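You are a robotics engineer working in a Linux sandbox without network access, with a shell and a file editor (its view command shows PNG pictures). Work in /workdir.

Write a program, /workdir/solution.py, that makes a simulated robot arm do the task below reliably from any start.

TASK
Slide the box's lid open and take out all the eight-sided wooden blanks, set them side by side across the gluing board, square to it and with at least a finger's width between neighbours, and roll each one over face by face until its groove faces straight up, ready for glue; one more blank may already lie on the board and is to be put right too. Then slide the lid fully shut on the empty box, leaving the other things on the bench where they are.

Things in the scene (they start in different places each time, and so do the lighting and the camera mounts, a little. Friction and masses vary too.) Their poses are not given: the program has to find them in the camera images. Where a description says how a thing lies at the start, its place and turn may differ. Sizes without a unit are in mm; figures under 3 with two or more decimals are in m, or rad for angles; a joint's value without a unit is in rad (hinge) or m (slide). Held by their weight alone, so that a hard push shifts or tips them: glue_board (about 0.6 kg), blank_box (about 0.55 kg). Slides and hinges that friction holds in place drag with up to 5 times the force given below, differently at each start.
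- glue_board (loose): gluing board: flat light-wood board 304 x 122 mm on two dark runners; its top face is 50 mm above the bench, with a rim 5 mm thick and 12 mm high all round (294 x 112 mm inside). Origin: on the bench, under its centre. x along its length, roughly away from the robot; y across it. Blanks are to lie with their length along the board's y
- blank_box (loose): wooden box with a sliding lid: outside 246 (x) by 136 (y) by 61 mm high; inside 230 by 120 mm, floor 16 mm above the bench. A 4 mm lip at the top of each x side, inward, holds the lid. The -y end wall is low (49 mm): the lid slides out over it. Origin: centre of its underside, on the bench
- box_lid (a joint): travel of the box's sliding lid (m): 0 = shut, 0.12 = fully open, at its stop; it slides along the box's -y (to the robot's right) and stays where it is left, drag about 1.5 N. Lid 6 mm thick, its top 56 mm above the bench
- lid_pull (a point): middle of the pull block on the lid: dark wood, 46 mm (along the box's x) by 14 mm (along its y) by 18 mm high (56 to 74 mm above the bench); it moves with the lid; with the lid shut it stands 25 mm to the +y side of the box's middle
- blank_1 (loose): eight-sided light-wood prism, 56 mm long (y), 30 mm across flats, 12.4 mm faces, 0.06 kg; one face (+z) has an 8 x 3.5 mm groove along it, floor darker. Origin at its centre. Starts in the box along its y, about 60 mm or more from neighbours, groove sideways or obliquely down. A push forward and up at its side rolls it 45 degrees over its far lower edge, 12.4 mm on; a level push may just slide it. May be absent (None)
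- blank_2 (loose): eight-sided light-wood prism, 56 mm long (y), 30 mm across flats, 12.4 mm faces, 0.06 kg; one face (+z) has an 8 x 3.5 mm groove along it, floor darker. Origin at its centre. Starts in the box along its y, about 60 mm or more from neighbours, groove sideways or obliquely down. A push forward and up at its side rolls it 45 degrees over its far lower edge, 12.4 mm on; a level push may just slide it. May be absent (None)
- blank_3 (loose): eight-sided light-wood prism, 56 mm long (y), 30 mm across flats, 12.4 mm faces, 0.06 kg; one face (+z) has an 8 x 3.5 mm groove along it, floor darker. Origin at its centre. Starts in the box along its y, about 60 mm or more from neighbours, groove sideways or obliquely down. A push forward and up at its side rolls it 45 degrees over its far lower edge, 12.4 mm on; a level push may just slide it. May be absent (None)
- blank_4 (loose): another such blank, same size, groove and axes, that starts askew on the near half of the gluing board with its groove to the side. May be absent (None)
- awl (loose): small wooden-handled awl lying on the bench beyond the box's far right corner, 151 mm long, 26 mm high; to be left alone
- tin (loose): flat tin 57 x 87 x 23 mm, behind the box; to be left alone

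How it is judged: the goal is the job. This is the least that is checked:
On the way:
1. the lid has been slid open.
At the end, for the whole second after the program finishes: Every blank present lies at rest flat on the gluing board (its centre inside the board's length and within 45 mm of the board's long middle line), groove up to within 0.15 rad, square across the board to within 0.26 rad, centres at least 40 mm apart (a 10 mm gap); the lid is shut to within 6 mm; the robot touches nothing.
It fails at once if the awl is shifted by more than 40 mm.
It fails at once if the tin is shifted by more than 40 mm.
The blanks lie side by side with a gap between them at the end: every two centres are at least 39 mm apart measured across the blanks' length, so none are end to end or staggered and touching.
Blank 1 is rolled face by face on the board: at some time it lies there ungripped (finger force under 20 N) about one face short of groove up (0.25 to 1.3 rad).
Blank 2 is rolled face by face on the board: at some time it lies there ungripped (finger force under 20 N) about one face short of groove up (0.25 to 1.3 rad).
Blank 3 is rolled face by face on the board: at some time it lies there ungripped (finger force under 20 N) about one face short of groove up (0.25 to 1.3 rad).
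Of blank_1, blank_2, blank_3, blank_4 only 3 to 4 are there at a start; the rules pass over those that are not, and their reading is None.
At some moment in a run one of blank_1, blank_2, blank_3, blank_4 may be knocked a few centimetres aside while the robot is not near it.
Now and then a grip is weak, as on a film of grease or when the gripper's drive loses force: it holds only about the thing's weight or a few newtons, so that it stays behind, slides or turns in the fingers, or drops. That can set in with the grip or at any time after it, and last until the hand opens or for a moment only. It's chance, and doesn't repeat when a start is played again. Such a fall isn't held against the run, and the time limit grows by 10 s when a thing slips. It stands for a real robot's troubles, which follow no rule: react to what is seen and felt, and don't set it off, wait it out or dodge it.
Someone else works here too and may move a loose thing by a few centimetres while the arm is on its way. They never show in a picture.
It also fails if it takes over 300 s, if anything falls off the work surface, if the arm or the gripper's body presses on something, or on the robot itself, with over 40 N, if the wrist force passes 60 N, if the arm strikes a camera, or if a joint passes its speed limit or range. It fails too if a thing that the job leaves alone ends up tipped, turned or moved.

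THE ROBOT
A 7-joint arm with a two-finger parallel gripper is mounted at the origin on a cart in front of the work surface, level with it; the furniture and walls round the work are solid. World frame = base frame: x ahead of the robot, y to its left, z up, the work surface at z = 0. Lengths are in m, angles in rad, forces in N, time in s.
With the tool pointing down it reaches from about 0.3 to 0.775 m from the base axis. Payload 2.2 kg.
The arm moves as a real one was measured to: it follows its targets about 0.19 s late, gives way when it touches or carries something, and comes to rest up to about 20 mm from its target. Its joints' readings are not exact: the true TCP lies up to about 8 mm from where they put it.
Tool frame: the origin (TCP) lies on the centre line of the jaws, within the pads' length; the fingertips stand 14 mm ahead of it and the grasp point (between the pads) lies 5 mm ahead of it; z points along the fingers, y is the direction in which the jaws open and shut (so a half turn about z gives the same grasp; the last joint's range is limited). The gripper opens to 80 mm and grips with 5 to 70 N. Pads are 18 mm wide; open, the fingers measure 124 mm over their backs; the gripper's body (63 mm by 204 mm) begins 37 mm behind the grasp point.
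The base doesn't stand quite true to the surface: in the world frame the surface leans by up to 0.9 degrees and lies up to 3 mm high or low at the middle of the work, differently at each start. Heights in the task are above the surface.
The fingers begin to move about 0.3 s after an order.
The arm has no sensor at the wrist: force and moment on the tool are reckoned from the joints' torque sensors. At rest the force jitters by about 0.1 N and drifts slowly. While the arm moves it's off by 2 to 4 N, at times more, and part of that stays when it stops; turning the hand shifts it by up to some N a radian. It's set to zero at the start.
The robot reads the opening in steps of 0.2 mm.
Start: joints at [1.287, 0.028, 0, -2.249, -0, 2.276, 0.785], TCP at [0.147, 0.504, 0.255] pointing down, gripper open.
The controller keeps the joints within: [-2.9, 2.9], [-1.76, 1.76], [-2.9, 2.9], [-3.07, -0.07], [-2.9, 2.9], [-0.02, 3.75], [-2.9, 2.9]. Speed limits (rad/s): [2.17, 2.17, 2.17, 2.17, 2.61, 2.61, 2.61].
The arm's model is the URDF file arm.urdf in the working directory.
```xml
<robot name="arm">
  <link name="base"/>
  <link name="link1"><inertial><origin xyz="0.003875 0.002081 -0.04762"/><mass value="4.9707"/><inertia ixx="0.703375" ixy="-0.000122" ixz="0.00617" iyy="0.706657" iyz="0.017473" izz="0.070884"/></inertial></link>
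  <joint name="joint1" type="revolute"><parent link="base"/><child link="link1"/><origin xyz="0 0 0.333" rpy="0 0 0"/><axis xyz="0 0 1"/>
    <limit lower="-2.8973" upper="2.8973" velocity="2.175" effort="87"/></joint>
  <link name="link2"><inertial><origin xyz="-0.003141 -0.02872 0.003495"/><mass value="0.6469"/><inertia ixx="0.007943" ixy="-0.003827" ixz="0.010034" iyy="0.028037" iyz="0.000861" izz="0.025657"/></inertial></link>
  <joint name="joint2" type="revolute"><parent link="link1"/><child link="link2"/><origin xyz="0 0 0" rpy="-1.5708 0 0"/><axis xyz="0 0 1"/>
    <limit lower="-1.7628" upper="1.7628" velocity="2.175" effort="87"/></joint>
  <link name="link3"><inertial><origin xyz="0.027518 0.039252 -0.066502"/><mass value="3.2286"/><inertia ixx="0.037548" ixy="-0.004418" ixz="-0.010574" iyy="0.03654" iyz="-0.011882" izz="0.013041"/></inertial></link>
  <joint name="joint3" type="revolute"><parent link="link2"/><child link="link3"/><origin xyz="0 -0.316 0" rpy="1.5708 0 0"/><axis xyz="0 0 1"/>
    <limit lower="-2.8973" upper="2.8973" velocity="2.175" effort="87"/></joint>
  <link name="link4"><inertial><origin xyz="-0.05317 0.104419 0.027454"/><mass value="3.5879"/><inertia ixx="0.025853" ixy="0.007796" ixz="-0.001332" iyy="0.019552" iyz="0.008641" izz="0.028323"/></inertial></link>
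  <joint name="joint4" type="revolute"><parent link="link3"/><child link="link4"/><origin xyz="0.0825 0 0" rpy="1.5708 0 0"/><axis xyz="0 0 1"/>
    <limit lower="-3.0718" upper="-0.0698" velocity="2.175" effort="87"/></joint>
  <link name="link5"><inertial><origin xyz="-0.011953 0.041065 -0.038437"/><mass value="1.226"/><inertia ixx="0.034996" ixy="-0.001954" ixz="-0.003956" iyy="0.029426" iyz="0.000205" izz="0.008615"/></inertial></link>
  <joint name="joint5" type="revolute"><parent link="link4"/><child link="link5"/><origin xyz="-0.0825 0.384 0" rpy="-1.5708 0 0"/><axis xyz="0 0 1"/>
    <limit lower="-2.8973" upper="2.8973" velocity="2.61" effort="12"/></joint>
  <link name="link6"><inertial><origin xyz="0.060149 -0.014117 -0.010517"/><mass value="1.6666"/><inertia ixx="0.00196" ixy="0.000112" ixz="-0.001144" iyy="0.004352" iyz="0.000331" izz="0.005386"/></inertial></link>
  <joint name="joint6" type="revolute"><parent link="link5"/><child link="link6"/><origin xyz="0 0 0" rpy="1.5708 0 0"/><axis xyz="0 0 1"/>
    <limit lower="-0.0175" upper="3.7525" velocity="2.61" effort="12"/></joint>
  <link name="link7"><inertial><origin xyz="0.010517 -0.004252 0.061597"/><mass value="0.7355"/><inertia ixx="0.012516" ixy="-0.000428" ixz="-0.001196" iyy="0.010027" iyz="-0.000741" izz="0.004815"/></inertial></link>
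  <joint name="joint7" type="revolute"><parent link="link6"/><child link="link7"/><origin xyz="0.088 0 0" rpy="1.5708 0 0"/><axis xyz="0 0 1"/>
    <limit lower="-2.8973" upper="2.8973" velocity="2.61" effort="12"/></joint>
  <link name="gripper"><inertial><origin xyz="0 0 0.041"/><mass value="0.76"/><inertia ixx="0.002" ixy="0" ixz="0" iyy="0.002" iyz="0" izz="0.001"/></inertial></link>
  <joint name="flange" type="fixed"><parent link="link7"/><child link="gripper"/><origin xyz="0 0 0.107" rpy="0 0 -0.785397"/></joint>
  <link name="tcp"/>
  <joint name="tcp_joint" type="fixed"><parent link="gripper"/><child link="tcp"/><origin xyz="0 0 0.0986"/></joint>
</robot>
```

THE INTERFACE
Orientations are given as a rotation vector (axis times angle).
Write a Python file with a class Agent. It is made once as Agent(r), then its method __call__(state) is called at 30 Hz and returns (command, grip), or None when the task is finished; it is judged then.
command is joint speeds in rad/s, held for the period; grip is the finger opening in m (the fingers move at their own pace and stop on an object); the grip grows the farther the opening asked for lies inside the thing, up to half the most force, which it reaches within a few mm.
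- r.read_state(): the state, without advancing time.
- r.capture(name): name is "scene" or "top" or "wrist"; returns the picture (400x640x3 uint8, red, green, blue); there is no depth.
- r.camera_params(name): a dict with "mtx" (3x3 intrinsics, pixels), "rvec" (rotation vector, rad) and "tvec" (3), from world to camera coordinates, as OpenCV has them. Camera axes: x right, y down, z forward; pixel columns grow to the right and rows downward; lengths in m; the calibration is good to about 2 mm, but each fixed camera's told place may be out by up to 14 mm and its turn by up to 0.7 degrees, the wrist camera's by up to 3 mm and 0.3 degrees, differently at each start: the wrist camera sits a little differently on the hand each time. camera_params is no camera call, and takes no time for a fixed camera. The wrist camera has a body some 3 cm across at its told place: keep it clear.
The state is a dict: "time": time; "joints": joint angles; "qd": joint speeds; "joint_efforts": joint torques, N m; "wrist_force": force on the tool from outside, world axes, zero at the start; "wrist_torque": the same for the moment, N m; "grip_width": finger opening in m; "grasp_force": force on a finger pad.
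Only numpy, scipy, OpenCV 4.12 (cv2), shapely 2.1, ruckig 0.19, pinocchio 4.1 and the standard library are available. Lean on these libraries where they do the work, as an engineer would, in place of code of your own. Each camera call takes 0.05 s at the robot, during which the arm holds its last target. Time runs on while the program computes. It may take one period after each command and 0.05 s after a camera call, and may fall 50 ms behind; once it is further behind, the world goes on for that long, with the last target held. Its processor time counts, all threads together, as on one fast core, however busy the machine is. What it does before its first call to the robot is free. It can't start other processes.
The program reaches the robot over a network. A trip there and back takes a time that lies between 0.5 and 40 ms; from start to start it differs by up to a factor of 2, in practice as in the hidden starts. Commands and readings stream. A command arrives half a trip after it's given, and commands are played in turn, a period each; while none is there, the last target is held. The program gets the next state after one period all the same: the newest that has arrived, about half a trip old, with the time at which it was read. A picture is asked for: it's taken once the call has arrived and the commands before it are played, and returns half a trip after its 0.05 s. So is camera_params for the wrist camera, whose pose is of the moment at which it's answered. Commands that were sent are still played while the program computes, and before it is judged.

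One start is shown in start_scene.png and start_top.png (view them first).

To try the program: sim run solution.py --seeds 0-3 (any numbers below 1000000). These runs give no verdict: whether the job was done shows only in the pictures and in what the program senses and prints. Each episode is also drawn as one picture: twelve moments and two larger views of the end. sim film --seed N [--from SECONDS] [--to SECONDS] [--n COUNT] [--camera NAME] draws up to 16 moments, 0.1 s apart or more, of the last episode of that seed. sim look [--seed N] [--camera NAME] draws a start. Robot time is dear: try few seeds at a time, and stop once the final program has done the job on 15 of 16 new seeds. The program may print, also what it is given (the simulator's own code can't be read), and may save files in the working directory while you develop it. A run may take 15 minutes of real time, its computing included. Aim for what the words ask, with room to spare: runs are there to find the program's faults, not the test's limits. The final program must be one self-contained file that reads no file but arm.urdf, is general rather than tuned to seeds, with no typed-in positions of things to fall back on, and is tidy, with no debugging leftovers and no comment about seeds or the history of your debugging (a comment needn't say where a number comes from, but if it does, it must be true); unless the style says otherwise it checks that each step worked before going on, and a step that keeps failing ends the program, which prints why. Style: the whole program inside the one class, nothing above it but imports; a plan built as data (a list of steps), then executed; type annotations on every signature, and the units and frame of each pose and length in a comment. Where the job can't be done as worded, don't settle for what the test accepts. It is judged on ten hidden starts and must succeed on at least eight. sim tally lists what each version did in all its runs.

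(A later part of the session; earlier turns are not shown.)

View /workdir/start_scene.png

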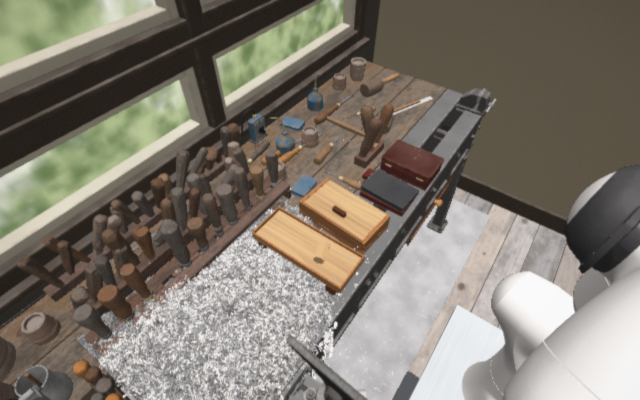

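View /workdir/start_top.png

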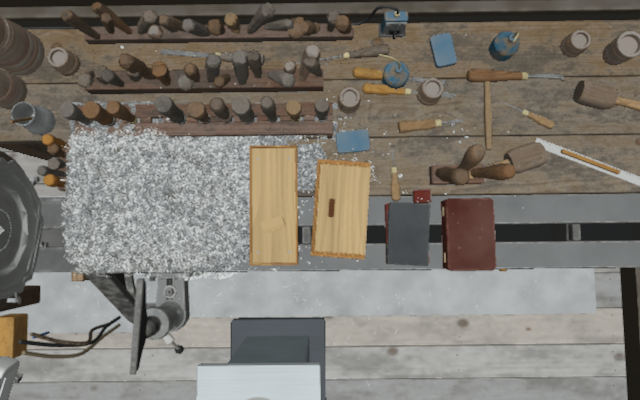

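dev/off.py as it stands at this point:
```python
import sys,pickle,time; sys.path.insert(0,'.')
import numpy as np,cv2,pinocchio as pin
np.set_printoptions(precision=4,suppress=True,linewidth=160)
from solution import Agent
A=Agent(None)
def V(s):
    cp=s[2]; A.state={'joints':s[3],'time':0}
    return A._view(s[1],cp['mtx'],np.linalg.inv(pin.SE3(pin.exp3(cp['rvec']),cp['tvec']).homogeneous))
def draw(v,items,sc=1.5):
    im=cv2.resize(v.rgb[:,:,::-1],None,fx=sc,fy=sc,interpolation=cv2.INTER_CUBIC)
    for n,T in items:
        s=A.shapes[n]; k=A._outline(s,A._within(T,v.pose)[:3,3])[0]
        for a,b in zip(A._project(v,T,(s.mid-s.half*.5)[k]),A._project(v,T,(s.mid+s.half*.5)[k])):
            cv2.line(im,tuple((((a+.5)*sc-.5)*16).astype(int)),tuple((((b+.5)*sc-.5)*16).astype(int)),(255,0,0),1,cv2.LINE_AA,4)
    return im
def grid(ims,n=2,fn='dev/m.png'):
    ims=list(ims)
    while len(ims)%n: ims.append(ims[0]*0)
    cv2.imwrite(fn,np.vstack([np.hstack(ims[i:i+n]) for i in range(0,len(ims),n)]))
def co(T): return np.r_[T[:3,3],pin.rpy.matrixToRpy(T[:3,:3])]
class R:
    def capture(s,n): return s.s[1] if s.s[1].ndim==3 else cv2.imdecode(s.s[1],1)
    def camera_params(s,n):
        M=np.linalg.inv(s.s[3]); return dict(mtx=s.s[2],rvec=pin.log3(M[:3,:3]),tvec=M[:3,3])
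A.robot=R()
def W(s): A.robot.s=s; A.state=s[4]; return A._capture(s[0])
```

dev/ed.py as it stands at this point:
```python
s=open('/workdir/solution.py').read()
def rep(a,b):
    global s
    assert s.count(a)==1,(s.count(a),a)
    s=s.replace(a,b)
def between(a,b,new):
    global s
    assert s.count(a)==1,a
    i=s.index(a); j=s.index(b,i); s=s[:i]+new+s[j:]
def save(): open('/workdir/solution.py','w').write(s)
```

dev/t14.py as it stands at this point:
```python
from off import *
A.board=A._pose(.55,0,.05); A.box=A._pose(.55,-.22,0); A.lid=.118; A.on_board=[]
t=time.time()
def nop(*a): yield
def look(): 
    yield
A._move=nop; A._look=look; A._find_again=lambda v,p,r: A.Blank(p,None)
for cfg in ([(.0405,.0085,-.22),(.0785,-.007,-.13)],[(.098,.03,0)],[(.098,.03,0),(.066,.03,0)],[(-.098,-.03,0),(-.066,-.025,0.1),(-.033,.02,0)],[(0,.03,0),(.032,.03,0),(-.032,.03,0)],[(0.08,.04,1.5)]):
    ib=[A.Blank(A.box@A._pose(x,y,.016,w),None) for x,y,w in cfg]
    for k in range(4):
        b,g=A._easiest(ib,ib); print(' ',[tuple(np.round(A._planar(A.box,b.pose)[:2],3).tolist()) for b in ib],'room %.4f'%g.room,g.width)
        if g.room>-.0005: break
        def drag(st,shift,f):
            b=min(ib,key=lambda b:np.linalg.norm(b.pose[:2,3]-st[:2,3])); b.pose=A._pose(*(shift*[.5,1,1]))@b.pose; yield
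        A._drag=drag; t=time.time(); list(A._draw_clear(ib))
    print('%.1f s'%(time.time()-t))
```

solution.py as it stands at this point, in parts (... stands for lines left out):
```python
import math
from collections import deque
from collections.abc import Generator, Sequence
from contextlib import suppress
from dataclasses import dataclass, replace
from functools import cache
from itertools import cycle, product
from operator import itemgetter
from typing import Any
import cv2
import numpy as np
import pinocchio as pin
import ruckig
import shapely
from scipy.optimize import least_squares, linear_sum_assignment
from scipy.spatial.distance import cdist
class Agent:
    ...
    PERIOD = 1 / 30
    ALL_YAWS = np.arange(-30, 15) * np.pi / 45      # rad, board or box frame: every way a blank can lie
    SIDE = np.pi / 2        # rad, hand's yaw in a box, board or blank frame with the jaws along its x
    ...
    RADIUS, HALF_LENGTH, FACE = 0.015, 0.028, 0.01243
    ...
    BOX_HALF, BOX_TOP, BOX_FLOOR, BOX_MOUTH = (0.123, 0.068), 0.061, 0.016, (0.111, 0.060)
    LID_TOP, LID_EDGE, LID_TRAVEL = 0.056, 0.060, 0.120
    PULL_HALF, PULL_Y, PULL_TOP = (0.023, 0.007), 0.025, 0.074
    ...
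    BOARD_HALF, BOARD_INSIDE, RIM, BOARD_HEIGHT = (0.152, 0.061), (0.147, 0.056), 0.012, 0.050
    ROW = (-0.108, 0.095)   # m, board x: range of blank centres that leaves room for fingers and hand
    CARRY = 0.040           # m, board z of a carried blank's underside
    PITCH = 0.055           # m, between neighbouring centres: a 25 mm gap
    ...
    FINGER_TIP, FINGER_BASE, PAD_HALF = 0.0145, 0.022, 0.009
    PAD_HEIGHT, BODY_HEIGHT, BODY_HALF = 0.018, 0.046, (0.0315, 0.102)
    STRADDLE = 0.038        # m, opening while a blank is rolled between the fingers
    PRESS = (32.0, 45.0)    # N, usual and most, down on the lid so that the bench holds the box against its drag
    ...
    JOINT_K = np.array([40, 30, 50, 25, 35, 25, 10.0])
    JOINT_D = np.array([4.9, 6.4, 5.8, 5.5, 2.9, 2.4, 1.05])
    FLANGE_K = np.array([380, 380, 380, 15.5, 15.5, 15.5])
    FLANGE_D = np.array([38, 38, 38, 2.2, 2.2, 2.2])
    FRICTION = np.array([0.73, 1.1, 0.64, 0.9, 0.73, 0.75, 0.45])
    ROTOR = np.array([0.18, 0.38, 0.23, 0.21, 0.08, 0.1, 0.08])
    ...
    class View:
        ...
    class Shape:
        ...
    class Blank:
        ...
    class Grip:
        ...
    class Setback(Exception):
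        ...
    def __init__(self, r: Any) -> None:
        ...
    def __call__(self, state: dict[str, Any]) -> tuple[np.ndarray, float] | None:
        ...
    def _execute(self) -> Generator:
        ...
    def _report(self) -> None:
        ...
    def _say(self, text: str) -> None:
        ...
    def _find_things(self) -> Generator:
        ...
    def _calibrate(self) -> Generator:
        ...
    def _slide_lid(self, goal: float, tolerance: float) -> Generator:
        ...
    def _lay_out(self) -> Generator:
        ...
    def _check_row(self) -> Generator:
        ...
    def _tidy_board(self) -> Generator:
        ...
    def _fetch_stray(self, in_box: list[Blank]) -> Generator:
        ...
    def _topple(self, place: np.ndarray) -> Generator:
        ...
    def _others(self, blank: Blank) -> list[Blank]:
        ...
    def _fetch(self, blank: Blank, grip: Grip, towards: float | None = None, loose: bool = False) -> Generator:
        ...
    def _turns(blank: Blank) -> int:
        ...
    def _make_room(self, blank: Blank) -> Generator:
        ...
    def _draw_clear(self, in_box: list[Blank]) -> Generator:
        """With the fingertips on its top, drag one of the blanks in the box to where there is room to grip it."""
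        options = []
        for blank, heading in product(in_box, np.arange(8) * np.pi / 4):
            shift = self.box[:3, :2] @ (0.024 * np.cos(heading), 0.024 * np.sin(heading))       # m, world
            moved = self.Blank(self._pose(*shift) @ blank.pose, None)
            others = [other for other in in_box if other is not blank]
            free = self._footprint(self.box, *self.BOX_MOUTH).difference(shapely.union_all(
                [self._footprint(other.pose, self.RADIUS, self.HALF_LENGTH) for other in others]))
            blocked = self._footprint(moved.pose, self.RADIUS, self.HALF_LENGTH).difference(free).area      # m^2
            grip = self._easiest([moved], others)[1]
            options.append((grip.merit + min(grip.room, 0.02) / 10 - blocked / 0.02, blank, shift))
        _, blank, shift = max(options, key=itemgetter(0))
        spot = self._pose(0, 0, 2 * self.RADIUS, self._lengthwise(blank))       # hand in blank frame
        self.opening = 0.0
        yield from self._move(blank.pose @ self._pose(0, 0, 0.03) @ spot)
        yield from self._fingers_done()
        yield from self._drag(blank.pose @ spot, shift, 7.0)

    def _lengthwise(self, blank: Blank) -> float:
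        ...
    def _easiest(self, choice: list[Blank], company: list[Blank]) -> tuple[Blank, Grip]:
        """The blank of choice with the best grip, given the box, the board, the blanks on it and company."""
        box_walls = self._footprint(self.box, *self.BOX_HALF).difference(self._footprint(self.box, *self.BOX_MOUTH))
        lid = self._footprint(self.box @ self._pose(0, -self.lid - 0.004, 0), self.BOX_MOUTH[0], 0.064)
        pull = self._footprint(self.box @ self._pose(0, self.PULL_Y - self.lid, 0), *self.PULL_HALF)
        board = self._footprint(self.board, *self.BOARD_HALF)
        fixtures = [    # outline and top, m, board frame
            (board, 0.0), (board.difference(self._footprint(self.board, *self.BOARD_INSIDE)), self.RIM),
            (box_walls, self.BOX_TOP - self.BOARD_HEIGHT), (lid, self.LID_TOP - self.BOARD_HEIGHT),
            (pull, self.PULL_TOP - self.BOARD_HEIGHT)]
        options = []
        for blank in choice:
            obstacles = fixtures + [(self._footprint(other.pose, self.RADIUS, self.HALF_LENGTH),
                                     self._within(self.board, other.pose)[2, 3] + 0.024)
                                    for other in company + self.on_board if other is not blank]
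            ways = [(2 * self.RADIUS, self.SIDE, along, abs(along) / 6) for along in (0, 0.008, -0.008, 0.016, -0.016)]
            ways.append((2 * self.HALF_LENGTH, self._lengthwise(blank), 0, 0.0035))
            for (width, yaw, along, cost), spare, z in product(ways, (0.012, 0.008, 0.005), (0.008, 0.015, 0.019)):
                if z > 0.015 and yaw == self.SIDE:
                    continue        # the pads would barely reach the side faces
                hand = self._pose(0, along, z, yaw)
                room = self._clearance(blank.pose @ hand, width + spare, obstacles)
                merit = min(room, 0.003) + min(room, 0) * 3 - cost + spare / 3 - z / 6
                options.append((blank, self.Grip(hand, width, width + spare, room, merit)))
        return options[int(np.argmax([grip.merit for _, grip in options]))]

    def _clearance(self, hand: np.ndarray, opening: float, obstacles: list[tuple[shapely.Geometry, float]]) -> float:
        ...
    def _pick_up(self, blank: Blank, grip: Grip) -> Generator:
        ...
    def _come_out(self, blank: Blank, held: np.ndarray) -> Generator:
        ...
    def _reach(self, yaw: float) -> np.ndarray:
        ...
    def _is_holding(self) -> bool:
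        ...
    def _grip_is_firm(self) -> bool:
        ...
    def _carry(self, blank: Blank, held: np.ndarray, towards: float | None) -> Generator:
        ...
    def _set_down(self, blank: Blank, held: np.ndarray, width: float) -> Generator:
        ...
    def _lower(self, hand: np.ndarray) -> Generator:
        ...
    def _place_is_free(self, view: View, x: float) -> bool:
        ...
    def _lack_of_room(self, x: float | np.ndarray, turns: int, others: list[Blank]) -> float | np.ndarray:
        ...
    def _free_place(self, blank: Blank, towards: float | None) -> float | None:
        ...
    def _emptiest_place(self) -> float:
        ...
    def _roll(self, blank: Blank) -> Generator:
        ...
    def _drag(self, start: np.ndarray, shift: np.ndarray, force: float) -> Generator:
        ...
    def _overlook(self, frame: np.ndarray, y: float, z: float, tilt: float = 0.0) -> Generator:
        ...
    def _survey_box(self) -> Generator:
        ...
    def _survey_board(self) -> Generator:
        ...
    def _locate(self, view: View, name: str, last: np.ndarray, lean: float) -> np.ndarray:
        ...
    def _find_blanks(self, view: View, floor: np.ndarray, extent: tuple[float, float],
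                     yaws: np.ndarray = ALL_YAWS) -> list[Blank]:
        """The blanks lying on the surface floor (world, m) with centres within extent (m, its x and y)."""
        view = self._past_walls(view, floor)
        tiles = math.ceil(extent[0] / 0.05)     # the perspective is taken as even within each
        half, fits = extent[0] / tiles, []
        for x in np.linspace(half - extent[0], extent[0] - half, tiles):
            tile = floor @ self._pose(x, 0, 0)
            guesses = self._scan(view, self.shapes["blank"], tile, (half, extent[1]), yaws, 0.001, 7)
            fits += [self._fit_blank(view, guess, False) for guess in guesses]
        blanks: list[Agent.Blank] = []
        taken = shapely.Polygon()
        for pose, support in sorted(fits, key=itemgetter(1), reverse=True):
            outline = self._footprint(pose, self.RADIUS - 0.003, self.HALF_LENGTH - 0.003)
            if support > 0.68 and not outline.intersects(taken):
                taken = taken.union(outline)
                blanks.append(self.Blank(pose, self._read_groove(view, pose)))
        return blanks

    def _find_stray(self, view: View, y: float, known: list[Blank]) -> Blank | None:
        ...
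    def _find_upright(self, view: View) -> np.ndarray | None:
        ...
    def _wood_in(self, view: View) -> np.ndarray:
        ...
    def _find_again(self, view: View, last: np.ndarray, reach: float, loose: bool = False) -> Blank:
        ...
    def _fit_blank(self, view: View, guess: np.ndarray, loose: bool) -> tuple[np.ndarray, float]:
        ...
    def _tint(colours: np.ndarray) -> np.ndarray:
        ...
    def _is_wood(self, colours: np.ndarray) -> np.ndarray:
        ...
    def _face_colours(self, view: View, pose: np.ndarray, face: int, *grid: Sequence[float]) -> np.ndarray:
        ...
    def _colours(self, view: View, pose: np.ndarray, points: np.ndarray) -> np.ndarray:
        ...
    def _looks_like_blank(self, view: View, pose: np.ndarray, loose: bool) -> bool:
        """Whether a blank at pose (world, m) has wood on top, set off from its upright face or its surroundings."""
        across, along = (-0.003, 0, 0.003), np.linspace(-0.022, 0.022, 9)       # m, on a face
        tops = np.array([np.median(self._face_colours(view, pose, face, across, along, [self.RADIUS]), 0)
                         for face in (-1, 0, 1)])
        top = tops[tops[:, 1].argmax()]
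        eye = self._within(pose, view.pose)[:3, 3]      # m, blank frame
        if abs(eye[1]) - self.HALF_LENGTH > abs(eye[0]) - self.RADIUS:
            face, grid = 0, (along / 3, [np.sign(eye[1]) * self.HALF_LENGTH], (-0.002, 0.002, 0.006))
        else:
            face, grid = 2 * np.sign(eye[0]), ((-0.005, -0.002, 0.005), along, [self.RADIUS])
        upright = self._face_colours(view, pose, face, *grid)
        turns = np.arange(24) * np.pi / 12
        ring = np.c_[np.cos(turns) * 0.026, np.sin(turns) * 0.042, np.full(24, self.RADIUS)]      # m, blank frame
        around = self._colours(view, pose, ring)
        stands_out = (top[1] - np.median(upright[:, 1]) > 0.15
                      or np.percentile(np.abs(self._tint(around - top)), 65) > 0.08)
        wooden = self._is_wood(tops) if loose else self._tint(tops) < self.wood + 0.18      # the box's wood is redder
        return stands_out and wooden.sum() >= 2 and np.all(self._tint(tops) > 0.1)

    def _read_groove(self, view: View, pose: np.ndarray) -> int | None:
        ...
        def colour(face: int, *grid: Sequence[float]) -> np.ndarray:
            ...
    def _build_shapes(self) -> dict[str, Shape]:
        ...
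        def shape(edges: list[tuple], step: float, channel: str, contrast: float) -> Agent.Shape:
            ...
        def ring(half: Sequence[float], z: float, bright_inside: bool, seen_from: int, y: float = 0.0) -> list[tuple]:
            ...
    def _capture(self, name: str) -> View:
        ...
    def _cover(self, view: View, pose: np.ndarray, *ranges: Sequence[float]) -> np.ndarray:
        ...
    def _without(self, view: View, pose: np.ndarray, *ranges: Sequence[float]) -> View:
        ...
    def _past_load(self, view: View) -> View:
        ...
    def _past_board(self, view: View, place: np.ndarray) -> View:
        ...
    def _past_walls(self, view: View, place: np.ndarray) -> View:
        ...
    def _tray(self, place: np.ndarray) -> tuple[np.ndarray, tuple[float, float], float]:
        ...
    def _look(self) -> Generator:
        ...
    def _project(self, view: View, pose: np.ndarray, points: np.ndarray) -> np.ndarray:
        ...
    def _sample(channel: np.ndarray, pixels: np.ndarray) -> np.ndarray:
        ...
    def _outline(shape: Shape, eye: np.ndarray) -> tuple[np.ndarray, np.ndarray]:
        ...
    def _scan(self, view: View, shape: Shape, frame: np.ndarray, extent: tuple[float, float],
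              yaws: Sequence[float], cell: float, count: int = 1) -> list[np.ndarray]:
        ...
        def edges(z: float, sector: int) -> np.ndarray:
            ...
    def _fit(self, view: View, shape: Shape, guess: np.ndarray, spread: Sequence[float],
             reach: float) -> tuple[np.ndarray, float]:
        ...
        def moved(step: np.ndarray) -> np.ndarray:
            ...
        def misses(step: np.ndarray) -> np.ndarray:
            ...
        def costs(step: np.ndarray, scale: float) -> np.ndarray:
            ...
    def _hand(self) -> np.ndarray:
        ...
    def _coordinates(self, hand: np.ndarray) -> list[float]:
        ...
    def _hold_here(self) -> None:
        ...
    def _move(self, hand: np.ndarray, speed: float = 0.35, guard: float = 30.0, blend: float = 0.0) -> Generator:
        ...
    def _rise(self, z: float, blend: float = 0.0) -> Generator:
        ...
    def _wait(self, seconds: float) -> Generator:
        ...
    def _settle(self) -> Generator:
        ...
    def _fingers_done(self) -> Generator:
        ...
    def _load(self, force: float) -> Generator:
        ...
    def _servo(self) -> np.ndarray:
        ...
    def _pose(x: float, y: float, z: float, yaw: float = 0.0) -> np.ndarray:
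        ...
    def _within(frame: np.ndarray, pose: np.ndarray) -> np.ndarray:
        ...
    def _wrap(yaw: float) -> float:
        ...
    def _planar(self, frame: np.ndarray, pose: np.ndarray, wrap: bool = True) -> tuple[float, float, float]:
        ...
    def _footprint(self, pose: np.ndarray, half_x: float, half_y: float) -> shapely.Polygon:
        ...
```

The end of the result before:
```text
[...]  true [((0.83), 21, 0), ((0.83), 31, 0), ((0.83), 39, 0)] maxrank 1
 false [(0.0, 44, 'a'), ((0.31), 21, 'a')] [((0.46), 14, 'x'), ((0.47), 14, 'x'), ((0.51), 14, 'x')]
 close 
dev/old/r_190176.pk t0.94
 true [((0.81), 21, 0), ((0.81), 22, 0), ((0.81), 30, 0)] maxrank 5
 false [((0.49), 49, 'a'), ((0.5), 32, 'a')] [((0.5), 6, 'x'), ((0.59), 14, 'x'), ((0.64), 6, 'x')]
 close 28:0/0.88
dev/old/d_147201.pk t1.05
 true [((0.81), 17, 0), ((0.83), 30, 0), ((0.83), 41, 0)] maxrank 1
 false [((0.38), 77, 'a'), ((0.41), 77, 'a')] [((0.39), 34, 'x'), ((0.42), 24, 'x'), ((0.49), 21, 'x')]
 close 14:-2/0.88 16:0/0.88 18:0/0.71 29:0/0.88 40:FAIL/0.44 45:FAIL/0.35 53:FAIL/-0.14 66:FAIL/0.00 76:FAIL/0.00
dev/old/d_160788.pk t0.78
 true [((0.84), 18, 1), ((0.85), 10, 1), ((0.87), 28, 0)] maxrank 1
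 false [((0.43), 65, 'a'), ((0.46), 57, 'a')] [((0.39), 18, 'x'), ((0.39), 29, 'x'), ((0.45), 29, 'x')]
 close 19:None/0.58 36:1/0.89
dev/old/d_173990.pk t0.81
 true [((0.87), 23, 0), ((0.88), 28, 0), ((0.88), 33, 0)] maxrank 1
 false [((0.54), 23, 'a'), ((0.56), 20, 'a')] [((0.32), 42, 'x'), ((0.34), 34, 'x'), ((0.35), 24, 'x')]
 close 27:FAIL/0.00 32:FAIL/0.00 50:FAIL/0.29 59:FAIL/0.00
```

```bash
cd /workdir && cat > dev/t17.py <<'E'
from off import *
import glob
def job(fn):
  log,sh,ev=pickle.load(open(fn,'rb')); A.opening=.08; o=[fn]
  for i,s in enumerate(sh[:16]):
    if not s[5]: continue
    v=W(s); n=s[5][0][0]
    if n in('board','box') and A._hand()[2,3]>.2:
        T=max([x for x in s[5] if x[0]==n],key=lambda x:x[2])[1]; setattr(A,n,T)
        if n=='board': A.wood=np.median(A._tint(v.channels['colour'][A._cover(v,T,(-.147,.147),(-.056,.056),[0])*v.clear>0])); continue
        if max([A._planar(T,x[1])[1] for x in s[5] if x[0]=='lid'],default=0)>-.1: continue
        fl=T@A._pose(0,0,.016); c=A._tint(v.channels['colour'][A._cover(v,fl,(-.11,.11),(-.055,.055),[0])*v.clear>0])
        o=[fn+' wood %.2f floor %.2f'%(A.wood,np.median(c))]
        v=A._past_walls(v,fl); fits=[A._fit_blank(v,g,False) for x in (-1,0,1) for g in A._scan(v,A.shapes['blank'],fl@A._pose(x*.069,0,0),(.0345,.048),A.ALL_YAWS,.001,7)]
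        fits.sort(key=lambda x:-x[1]); tk=[]
        for P,su in fits:
            q=A._footprint(P,.012,.025)
            if su<.55 or any(q.intersects(k) for k in tk): continue
            tk.append(q); tops=np.array([np.median(A._face_colours(v,P,f,(-0.003, 0, 0.003), np.linspace(-0.022, 0.022, 9),[.015]),0) for f in (-1,0,1)])
            o.append('   %.2f %s %s'%(su,np.round(A._planar(T,P),3),(A._tint(tops)-A.wood).round(2)))
  return '\n'.join(o)
from multiprocessing import Pool
for r in Pool(4).map(job,sorted(glob.glob('dev/r_*.pk')+glob.glob('dev/old/r_*.pk')),1): print(r)
E
python dev/t17.py
```

```text
dev/old/r_140470.pk wood 0.39 floor 0.55
   1.00 [ 0.001 -0.002 -0.009] [0.01 0.01 0.01]
   0.97 [ 0.061 -0.003  0.073] [-0.    0.01  0.01]
   0.89 [-0.059  0.001 -0.035] [0.   0.01 0.01]
   0.67 [-0.029 -0.005 -0.013] [0.15 0.16 0.16]
   0.57 [ 0.032 -0.005 -0.002] [0.16 0.15 0.15]
dev/old/r_142628.pk wood 0.39 floor 0.55
   0.88 [ 0.063 -0.008  0.074] [0.02 0.01 0.02]
   0.81 [0.002 0.011 0.035] [0.02 0.01 0.02]
   0.63 [ 0.093 -0.001  0.033] [0.17 0.16 0.17]
dev/old/r_145464.pk wood 0.42 floor 0.58
   1.00 [ 0.002 -0.005 -0.026] [-0.01 -0.01  0.01]
   0.88 [-0.063  0.006 -0.059] [ 0.01 -0.    0.01]
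dev/old/r_147056.pk wood 0.36 floor 0.53
   1.00 [-0.003  0.005 -0.077] [-0.02 -0.   -0.02]
   1.00 [ 0.061 -0.005  0.054] [-0.02  0.   -0.02]
   0.92 [-0.057  0.007  0.059] [-0.02  0.   -0.02]
dev/old/r_149217.pk wood 0.34 floor 0.54
   0.91 [ 0.003  0.009 -0.016] [0.01 0.   0.05]
   0.88 [ 0.06   0.004 -0.023] [0.01 0.   0.06]
   0.83 [-0.057  0.003 -0.007] [0.01 0.   0.05]
dev/old/r_161369.pk wood 0.38 floor 0.54
   0.96 [ 0.001  0.004 -0.08 ] [-0.   -0.02 -0.  ]
   0.94 [-0.063 -0.005 -0.017] [ 0.   -0.02 -0.  ]
   0.88 [ 0.061  0.003 -0.031] [-0.    0.01 -0.  ]
dev/old/r_190176.pk wood 0.39 floor 0.55
   0.95 [ 0.003  0.007 -0.07 ] [-0.02  0.01 -0.01]
   0.88 [0.059 0.008 0.019] [-0.02  0.01 -0.01]
   0.83 [-0.056  0.03   0.059] [-0.02  0.01 -0.01]
dev/r_133674.pk wood 0.41 floor 0.56
   0.97 [-0.057 -0.005 -0.072] [-0.01  0.01 -0.01]
   0.95 [-0.     0.007  0.003] [-0.01  0.01 -0.  ]
   0.88 [ 0.058  0.007 -0.044] [-0.    0.01 -0.  ]
dev/r_137240.pk wood 0.38 floor 0.58
   1.00 [0.002 0.011 0.068] [-0.01  0.01 -0.02]
   0.96 [ 0.061  0.003 -0.064] [-0.01  0.   -0.02]
   0.94 [-0.084 -0.032 -0.005] [-0.    0.   -0.02]
dev/r_138618.pk wood 0.38 floor 0.54
   1.00 [ 0.002 -0.003 -0.008] [ 0.01  0.   -0.01]
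   0.92 [-0.06   0.006  0.027] [ 0.01 -0.01 -0.01]
   0.62 [-0.029  0.006 -0.011] [0.16 0.16 0.16]
dev/r_138814.pk wood 0.35 floor 0.50
   0.97 [ 0.061 -0.012 -0.054] [0.08 0.01 0.08]
   0.91 [0.003 0.008 0.01 ] [0.07 0.01 0.09]
dev/r_147201.pk wood 0.40 floor 0.55
   0.93 [-0.061 -0.001 -0.079] [0.01 0.02 0.02]
   0.92 [ 0.062 -0.005 -0.031] [0.01 0.02 0.02]
   0.91 [ 0.002  0.011 -0.038] [0.02 0.02 0.02]
dev/r_148411.pk wood 0.36 floor 0.55
   1.00 [ 0.003 -0.012  0.01 ] [0.02 0.01 0.01]
   0.94 [-0.057  0.006 -0.031] [0.02 0.01 0.01]
   0.84 [ 0.059  0.001 -0.019] [0.02 0.01 0.01]
dev/r_160788.pk wood 0.42 floor 0.58
   0.95 [ 0.035  0.002 -0.03 ] [-0.01 -0.   -0.01]
   0.85 [ 0.066 -0.01  -0.055] [-0.01  0.01 -0.01]
dev/r_166776.pk wood 0.41 floor 0.57
   0.97 [ 0.1    0.019 -0.   ] [-0.02  0.01  0.01]
   0.96 [-0.001 -0.009  0.03 ] [-0.02  0.01  0.01]
   0.72 [-0.06  -0.004  0.022] [-0.04  0.    0.01]
dev/r_173990.pk wood 0.38 floor 0.56
   1.00 [ 0.04   0.008 -0.215] [-0.02  0.01 -0.02]
   0.93 [-0.058 -0.012 -0.066] [-0.02  0.   -0.02]
   0.92 [ 0.078 -0.007 -0.128] [-0.02  0.01 -0.01]
```

```bash
cd /workdir && cat > dev/e23.py <<'E'
from ed import *
rep('''        wooden = self._is_wood(tops) if loose else self._tint(tops) < self.wood + 0.18      # the box's wood is redder
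''','''        reddest = self.wood + (0.12 if self._tray(pose)[0] is self.box else 0.3)        # the box's floor is redder
        wooden = self._is_wood(tops) if loose else self._tint(tops) < reddest
''')
rep('if support > 0.68 and not outline','if support > 0.64 and not outline')
save()
E
cd dev && python e23.py; cd ..; sed -i 's/su>.68/su>.64/' dev/t6.py; python dev/t6.py dev/r_*.pk dev/old/r_*.pk | cut -c1-200 | grep -v "^ close" ; awk 'length>120' solution.py
```

```text
dev/r_133674.pk t1.12
 1a:-2 10x:??? 11a:-2 17a:0 18x:??? 21a:20 27a:00 28x:? 38a:000 39x:? 46a:0000 47x: 48x: 51a:0000
 true [((0.83), 1, 0), ((0.85), 38, 0), ((0.86), 27, 0)] maxrank 1
 false [((0.36), 27, 'a'), ((0.48), 38, 'a')] [((0.36), 28, 'x'), ((0.53), 28, 'x'), ((0.58), 28, 'x')]
dev/r_137240.pk t0.82
 1a:-2 10x:??? 11a:-2 17a:0 18x:??? 25a:00 26x:?? 32a:000 33x:-3 35a:000 36x:? 39a:000 44a:00-10 49a:0000 51a:0000 53a:0000 55a:0000 57a:0000
 true [((0.84), 17, 0), ((0.84), 39, 0), ((0.84), 44, 0)] maxrank 1
 false [((0.42), 35, 'a'), ((0.42), 49, 'a')] [(0.0, 36, 'x'), ((-0.0), 36, 'x'), ((0.34), 36, 'x')]
dev/r_138618.pk t0.84
 1a:-2 10x:?? 11a:-2 17a:0 18x:?? 25a:00 28a:00 29x:? 35a:000 36x: 37x: 40a:000
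 true [((0.84), 11, 0), ((0.87), 25, 0), ((0.87), 40, 1)] maxrank 1
 false [((0.33), 17, 'a'), ((0.4), 17, 'a')] [(0.0, 37, 'x'), (0.0, 37, 'x'), (0.0, 37, 'x')]
dev/r_138814.pk t1.10
 1a:-2 10x:?? 11a:-2 17a:0 18x:?? 23a:0 24x:?? 29a:0 30x:??
 true [((0.81), 30, 1), ((0.86), 24, 0), ((0.88), 1, 0)] maxrank 1
 false [((0.49), 29, 'a'), ((0.5), 23, 'a')] [(0.0, 30, 'x'), (0.0, 30, 'x'), (0.0, 30, 'x')]
dev/r_147201.pk t0.90
 1a:-2 10x:??? 11a:-2 17a:0 19a:0 20x:??? 22a:0 23x:?? 26a:0 27x:?? 33a:00 34x:?? 36a:00 37x:?? 39a:00 40x:? 45a:0 47a:0 49a:0 53a:000 59a:000 60x:? 62a:000 63x:? 69a:-1000 74a:0000 75x: 76x: 79a:0000
 true [((0.81), 79, 1), ((0.83), 33, 0), ((0.83), 36, 0)] maxrank 5
 false [((0.23), 49, 'a'), ((0.27), 47, 'a')] [((0.28), 75, 'x'), ((0.31), 34, 'x'), ((0.35), 63, 'x')]
dev/r_148411.pk t0.91
 1a: 10x:??? 11a: 12x:??? 18a:0 19x:?? 22a:0-3 29a:00 30x:? 37a:000 38x: 39x: 42a:000
 true [((0.83), 37, 0), ((0.83), 42, 1), ((0.84), 12, 0)] maxrank 1
 false [((0.47), 37, 'a'), ((0.5), 42, 'a')] [(0.0, 39, 'x'), (0.0, 39, 'x'), (0.0, 39, 'x')]
dev/r_160788.pk t1.04
 1a:-2 10x:?? 11a:-2 17a:0 18x:?? 21a:-30 28a:00 29x:? 31a:00 32x:? 34a:00 35x:1 37a:00 38x: 45a:000 46x: 47x: 50a:000
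 true [((0.87), 28, 0), ((0.87), 45, 0), ((0.88), 11, 0)] maxrank 1
 false [((0.43), 28, 'a'), ((0.43), 50, 'a')] [((0.32), 47, 'x'), ((0.38), 32, 'x'), ((0.4), 10, 'x')]
dev/r_166776.pk t0.91
 1a:-2 9x:??? 10a:-2 16a:0 17x:??? 23a:00 24x:?? 32a:000 33x:? 35a:000 36x:? 38a:000 39x:1 42a:1000 47a:0000 48x: 49x: 52a:0000
 true [((0.71), 17, 0), ((0.72), 9, 0), ((0.72), 24, 0)] maxrank 1
 false [(0.0, 42, 'a'), (0.0, 42, 'a')] [(0.0, 49, 'x'), (0.0, 49, 'x'), (0.0, 49, 'x')]
dev/r_173990.pk t0.90
 1a:-2 10x:??? 11a:-2 17a:0 18x:??? 20a:0 21x:??1 23a:0 24x:?? 31a:00 32x:?? 34a:00 35x:?? 37a:00 38x:? 43a:00 44x:? 49a:00 50x:? 55a:00 56x:? 62a:00 63x:? 68a:00 69x:? 74a:00 75x:? 80a:00 81x:?
 true [((0.76), 35, 1), ((0.88), 31, 0), ((0.88), 37, 0)] maxrank 1
 false [((0.55), 17, 'a'), ((0.56), 49, 'a')] [((0.51), 38, 'x'), ((0.51), 69, 'x'), ((0.52), 44, 'x')]
dev/old/r_140470.pk t1.09
 1a:-2 6x:??? 7a:-2 13a:0 14x:??? 20a:00 21x:?? 28a:000 31a:000 32x:? 36a:000 37x:? 41a:000 42x:? 49a:0000 50x: 51x: 54a:0000
 true [((0.83), 6, 0), ((0.83), 37, 0), ((0.83), 54, 1)] maxrank 5
 false [((0.45), 49, 'a'), ((0.46), 36, 'a')] [(0.0, 51, 'x'), (0.0, 51, 'x'), ((0.22), 32, 'x')]
dev/old/r_142628.pk t1.08
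 1a:-2 6x:??? 7a:? 8x:??? 13a:?-2 14x:?? 17a:?-2 18x:?? 21a:?-2 22x:?? 25a:?-2 26x:??
 true [((0.81), 6, 0), ((0.81), 14, 0), ((0.86), 8, 0)] maxrank 1
 false [(0.0, 25, 'a'), (0.0, 25, 'a')] [(0.0, 26, 'x'), (0.0, 26, 'x'), (0.0, 26, 'x')]
dev/old/r_145464.pk t0.86
 1a:-2 6x:?? 7a:? 13a:0 14x:?? 20a:00 21x:? 23a:00 24x:? 31a:000 32x: 33x: 36a:000
 true [((0.84), 6, 0), ((0.84), 36, 0), ((0.87), 13, 0)] maxrank 0
 false [(0.0, 36, 'a'), (0.0, 36, 'a')] [((0.2), 33, 'x'), ((0.29), 21, 'x'), ((0.33), 33, 'x')]
dev/old/r_147056.pk t0.76
 1a:-2 6x:??? 7a:-2 13a:0 14x:??? 21a:00 22x:?? 29a:000 30x:? 32a:000 33x:? 39a:0000 40x: 43a:0000 44x: 46a:0000 47x: 50a:0000 51x: 53a:0000 54x: 57a:0000 58x:
 true [((0.83), 46, 1), ((0.83), 53, 1), ((0.87), 29, 0)] maxrank 1
 false [((0.44), 57, 'a'), ((0.47), 29, 'a')] [(0.0, 58, 'x'), ((0.25), 47, 'x'), ((0.31), 51, 'x')]
dev/old/r_149217.pk t0.72
 1a:-2 6x:??? 7a:? 8x:??? 10a:? 11x:??? 15a:?-3 22a:0? 23x:?? 28a:-20 33a:1-2
 true [((0.81), 6, 0), ((0.82), 33, 0), ((0.83), 8, 0)] maxrank 0
 false [(0.0, 33, 'a'), (0.0, 33, 'a')] [(0.0, 23, 'x'), (0.0, 23, 'x'), ((0.22), 23, 'x')]
dev/old/r_161369.pk t0.76
 1a:? 6x:??? 7a:-2 13a:0 14x:??? 21a:00 24a:00 25x:?? 31a:000 32x:? 39a:0000 40x: 41x: 44a:0000
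 true [((0.83), 21, 0), ((0.83), 31, 0), ((0.83), 39, 0)] maxrank 1
 false [(0.0, 44, 'a'), ((0.31), 21, 'a')] [(0.0, 41, 'x'), (0.0, 41, 'x'), (0.0, 41, 'x')]
dev/old/r_190176.pk t0.77
 1a:-2 6x:??? 7a:? 13a:0 14x:??? 21a:00 22x:?? 29a:000 30x:? 32a:000 33x:? 35a:000 36x:? 38a:000 39x:? 44a:0010 49a:0000 50x: 51x: 54a:0000
 true [((0.81), 21, 0), ((0.81), 22, 0), ((0.81), 30, 0)] maxrank 5
 false [((0.49), 49, 'a'), ((0.5), 32, 'a')] [(0.0, 51, 'x'), (0.0, 51, 'x'), (0.0, 51, 'x')]
```

```bash
cd /workdir && cat > dev/e24.py <<'E'
from ed import *
rep('''                merit = min(room, 0.003)''','''                if box_walls.intersects(self._footprint(blank.pose @ self._pose(0, 0, 0, yaw) @ ahead, 0.002, 0.002)):
                    room = min(room, -0.002)        # the wall would hide the blank from the camera
                merit = min(room, 0.003)''')
rep('''        options = []
        for blank in choice:''','''        options, ahead = [], self._pose(0.019, 0, 0)        # m, hand frame: towards the camera
        for blank in choice:''')
save()
E
cd dev && python e24.py; cd ..; sed -i 's/^A._move=nop;/A._move=nop; A._fingers_done=nop;/; s/for cfg in (/for cfg in ([(.1,0,0)],[(.1,.02,0)],[(-.1,0,0)],[(.1,0,0),(.069,0,0)],/' dev/t14.py; python dev/t14.py; awk 'length>120' solution.py; sim run solution.py --seeds 17,21-23
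```

```text
  [(0.1, 0.0)] room -0.0020 0.03
  [(0.088, 0.0)] room 0.0020 0.056
0.3 s
  [(0.1, 0.02)] room -0.0020 0.03
  [(0.092, 0.003)] room -0.0020 0.056
  [(0.08, 0.003)] room 0.0030 0.056
0.3 s
  [(-0.1, 0.0)] room 0.0020 0.056
0.3 s
  [(0.1, 0.0), (0.069, 0.0)] room 0.0020 0.056
0.4 s
  [(0.04, 0.009), (0.079, -0.007)] room -0.0000 0.056
0.5 s
  [(0.098, 0.03)] room -0.0040 0.03
  [(0.086, 0.03)] room -0.0040 0.056
  [(0.074, 0.03)] room -0.0025 0.03
  [(0.062, 0.03)] room 0.0060 0.03
0.3 s
  [(0.098, 0.03), (0.066, 0.03)] room -0.0040 0.056
  [(0.098, 0.03), (0.054, 0.03)] room -0.0030 0.03
  [(0.098, 0.03), (0.042, 0.03)] room 0.0055 0.03
0.6 s
  [(-0.098, -0.03), (-0.066, -0.025), (-0.033, 0.02)] room 0.0066 0.03
0.7 s
  [(0.0, 0.03), (0.032, 0.03), (-0.032, 0.03)] room -0.0040 0.056
  [(0.0, 0.03), (0.044, 0.03), (-0.032, 0.03)] room -0.0030 0.03
  [(0.0, 0.03), (0.052, 0.013), (-0.032, 0.03)] room 0.0020 0.03
1.1 s
  [(0.08, 0.04)] room -0.0059 0.03
  [(0.08, 0.016)] room 0.0025 0.03
0.3 s
seed 17: ran (116.92 s, 5.7 s of it while the program computed)
  peaks (forces smoothed over 0.04 s; joint_speed as a share of its limit): {'wrist_N': 35.74, 'joint_speed': 0.51}; upsets: ['blank_3 knocked at 44.2 s']
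  printed:
    [  0.0 s] done: find the box and the board
    [  7.6 s] done: calibrate the wrist camera
    [ 28.1 s] done: slide the lid open
    [101.7 s] done: lay out and roll the blanks
    [113.4 s] done: slide the lid shut
    [115.2 s] done: check the row of blanks
    [115.2 s] the lid is 0.2 mm from shut
    [115.2 s] blank at (96, -1) mm on the board, -0.01 rad askew, groove 0 faces from up
    [115.2 s] blank at (41, -2) mm on the board, -0.01 rad askew, groove 0 faces from up
    [115.2 s] blank at (-106, -1) mm on the board, 0.00 rad askew, groove 0 faces from up
seed 21: ran (138.28 s, 6.84 s of it while the program computed)
  peaks (forces smoothed over 0.04 s; joint_speed as a share of its limit): {'wrist_N': 37.26, 'joint_speed': 0.49}; upsets: ['blank_1 knocked at 44.6 s']
  printed:
    [  0.0 s] done: find the box and the board
    [  7.4 s] done: calibrate the wrist camera
    [ 27.9 s] done: slide the lid open
    [ 70.4 s] lay out and roll the blanks: the hand met something in its way
    [ 99.8 s] lay out and roll the blanks: the grip did not hold
    [123.4 s] done: lay out and roll the blanks
    [134.8 s] done: slide the lid shut
    [136.6 s] done: check the row of blanks
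    [136.6 s] the lid is 0.4 mm from shut
    [136.6 s] blank at (-47, -2) mm on the board, 0.00 rad askew, groove 0 faces from up
    [136.6 s] blank at (-104, -3) mm on the board, -0.00 rad askew, groove 0 faces from up
    [136.6 s] blank at (39, -2) mm on the board, -0.01 rad askew, groove 0 faces from up
    [136.6 s] blank at (95, -1) mm on the board, -0.01 rad askew, groove 0 faces from up
seed 22: ran (129.32 s, 5.29 s of it while the program computed)
  peaks (forces smoothed over 0.04 s; joint_speed as a share of its limit): {'wrist_N': 37.19, 'joint_speed': 0.52}
  printed:
    [  0.0 s] done: find the box and the board
    [  6.5 s] done: calibrate the wrist camera
    [ 27.0 s] done: slide the lid open
    [ 98.0 s] lay out and roll the blanks: the blank must be set down afresh before it can roll on
    [113.8 s] done: lay out and roll the blanks
    [125.4 s] done: slide the lid shut
    [127.4 s] done: check the row of blanks
    [127.4 s] the lid is 0.4 mm from shut
    [127.4 s] blank at (94, 0) mm on the board, -0.00 rad askew, groove 0 faces from up
    [127.4 s] blank at (-104, -3) mm on the board, -0.01 rad askew, groove 0 faces from up
    [127.4 s] blank at (-46, -1) mm on the board, -0.00 rad askew, groove 0 faces from up
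    [127.4 s] blank at (37, -2) mm on the board, -0.01 rad askew, groove 0 faces from up
seed 23: ran (92.91 s, 7.69 s of it while the program computed)
  peaks (forces smoothed over 0.04 s; joint_speed as a share of its limit): {'wrist_N': 36.14, 'joint_speed': 0.48}
  printed:
    [  0.0 s] done: find the box and the board
    [  6.6 s] done: calibrate the wrist camera
    [ 26.8 s] done: slide the lid open
    [ 30.6 s] lay out and roll the blanks: the blank is not where it was
    [ 34.2 s] lay out and roll the blanks: the blank is not where it was
    [ 37.6 s] lay out and roll the blanks: the blank is not where it was
    [ 41.2 s] lay out and roll the blanks: the blank is not where it was
    [ 44.8 s] lay out and roll the blanks: the blank is not where it was
    [ 48.2 s] lay out and roll the blanks: the blank is not where it was
    [ 51.8 s] lay out and roll the blanks: the blank is not where it was
    [ 55.3 s] lay out and roll the blanks: the blank is not where it was
    [ 58.9 s] lay out and roll the blanks: the blank is not where it was
    [ 62.4 s] lay out and roll the blanks: the blank is not where it was
    [ 65.8 s] lay out and roll the blanks: the blank is not where it was
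    [ 69.1 s] lay out and roll the blanks: the blank is not where it was
    [ 72.7 s] lay out and roll the blanks: the blank is not where it was
    [ 76.1 s] lay out and roll the blanks: the blank is not where it was
    [ 79.7 s] lay out and roll the blanks: the blank is not where it was
    [ 83.2 s] lay out and roll the blanks: the blank is not where it was
    [ 86.8 s] lay out and roll the blanks: the blank is not where it was
    [ 90.4 s] lay out and roll the blanks: the blank is not where it was
    [ 90.4 s] giving up, could not lay out and roll the blanks: the blank is not where it was
seed 17 drawn, picture: /workdir/pics/film_50_17.png
seed 21 drawn, picture: /workdir/pics/film_50_21.png
seed 22 drawn, picture: /workdir/pics/film_50_22.png
seed 23 drawn, picture: /workdir/pics/film_50_23.png
4 run
```

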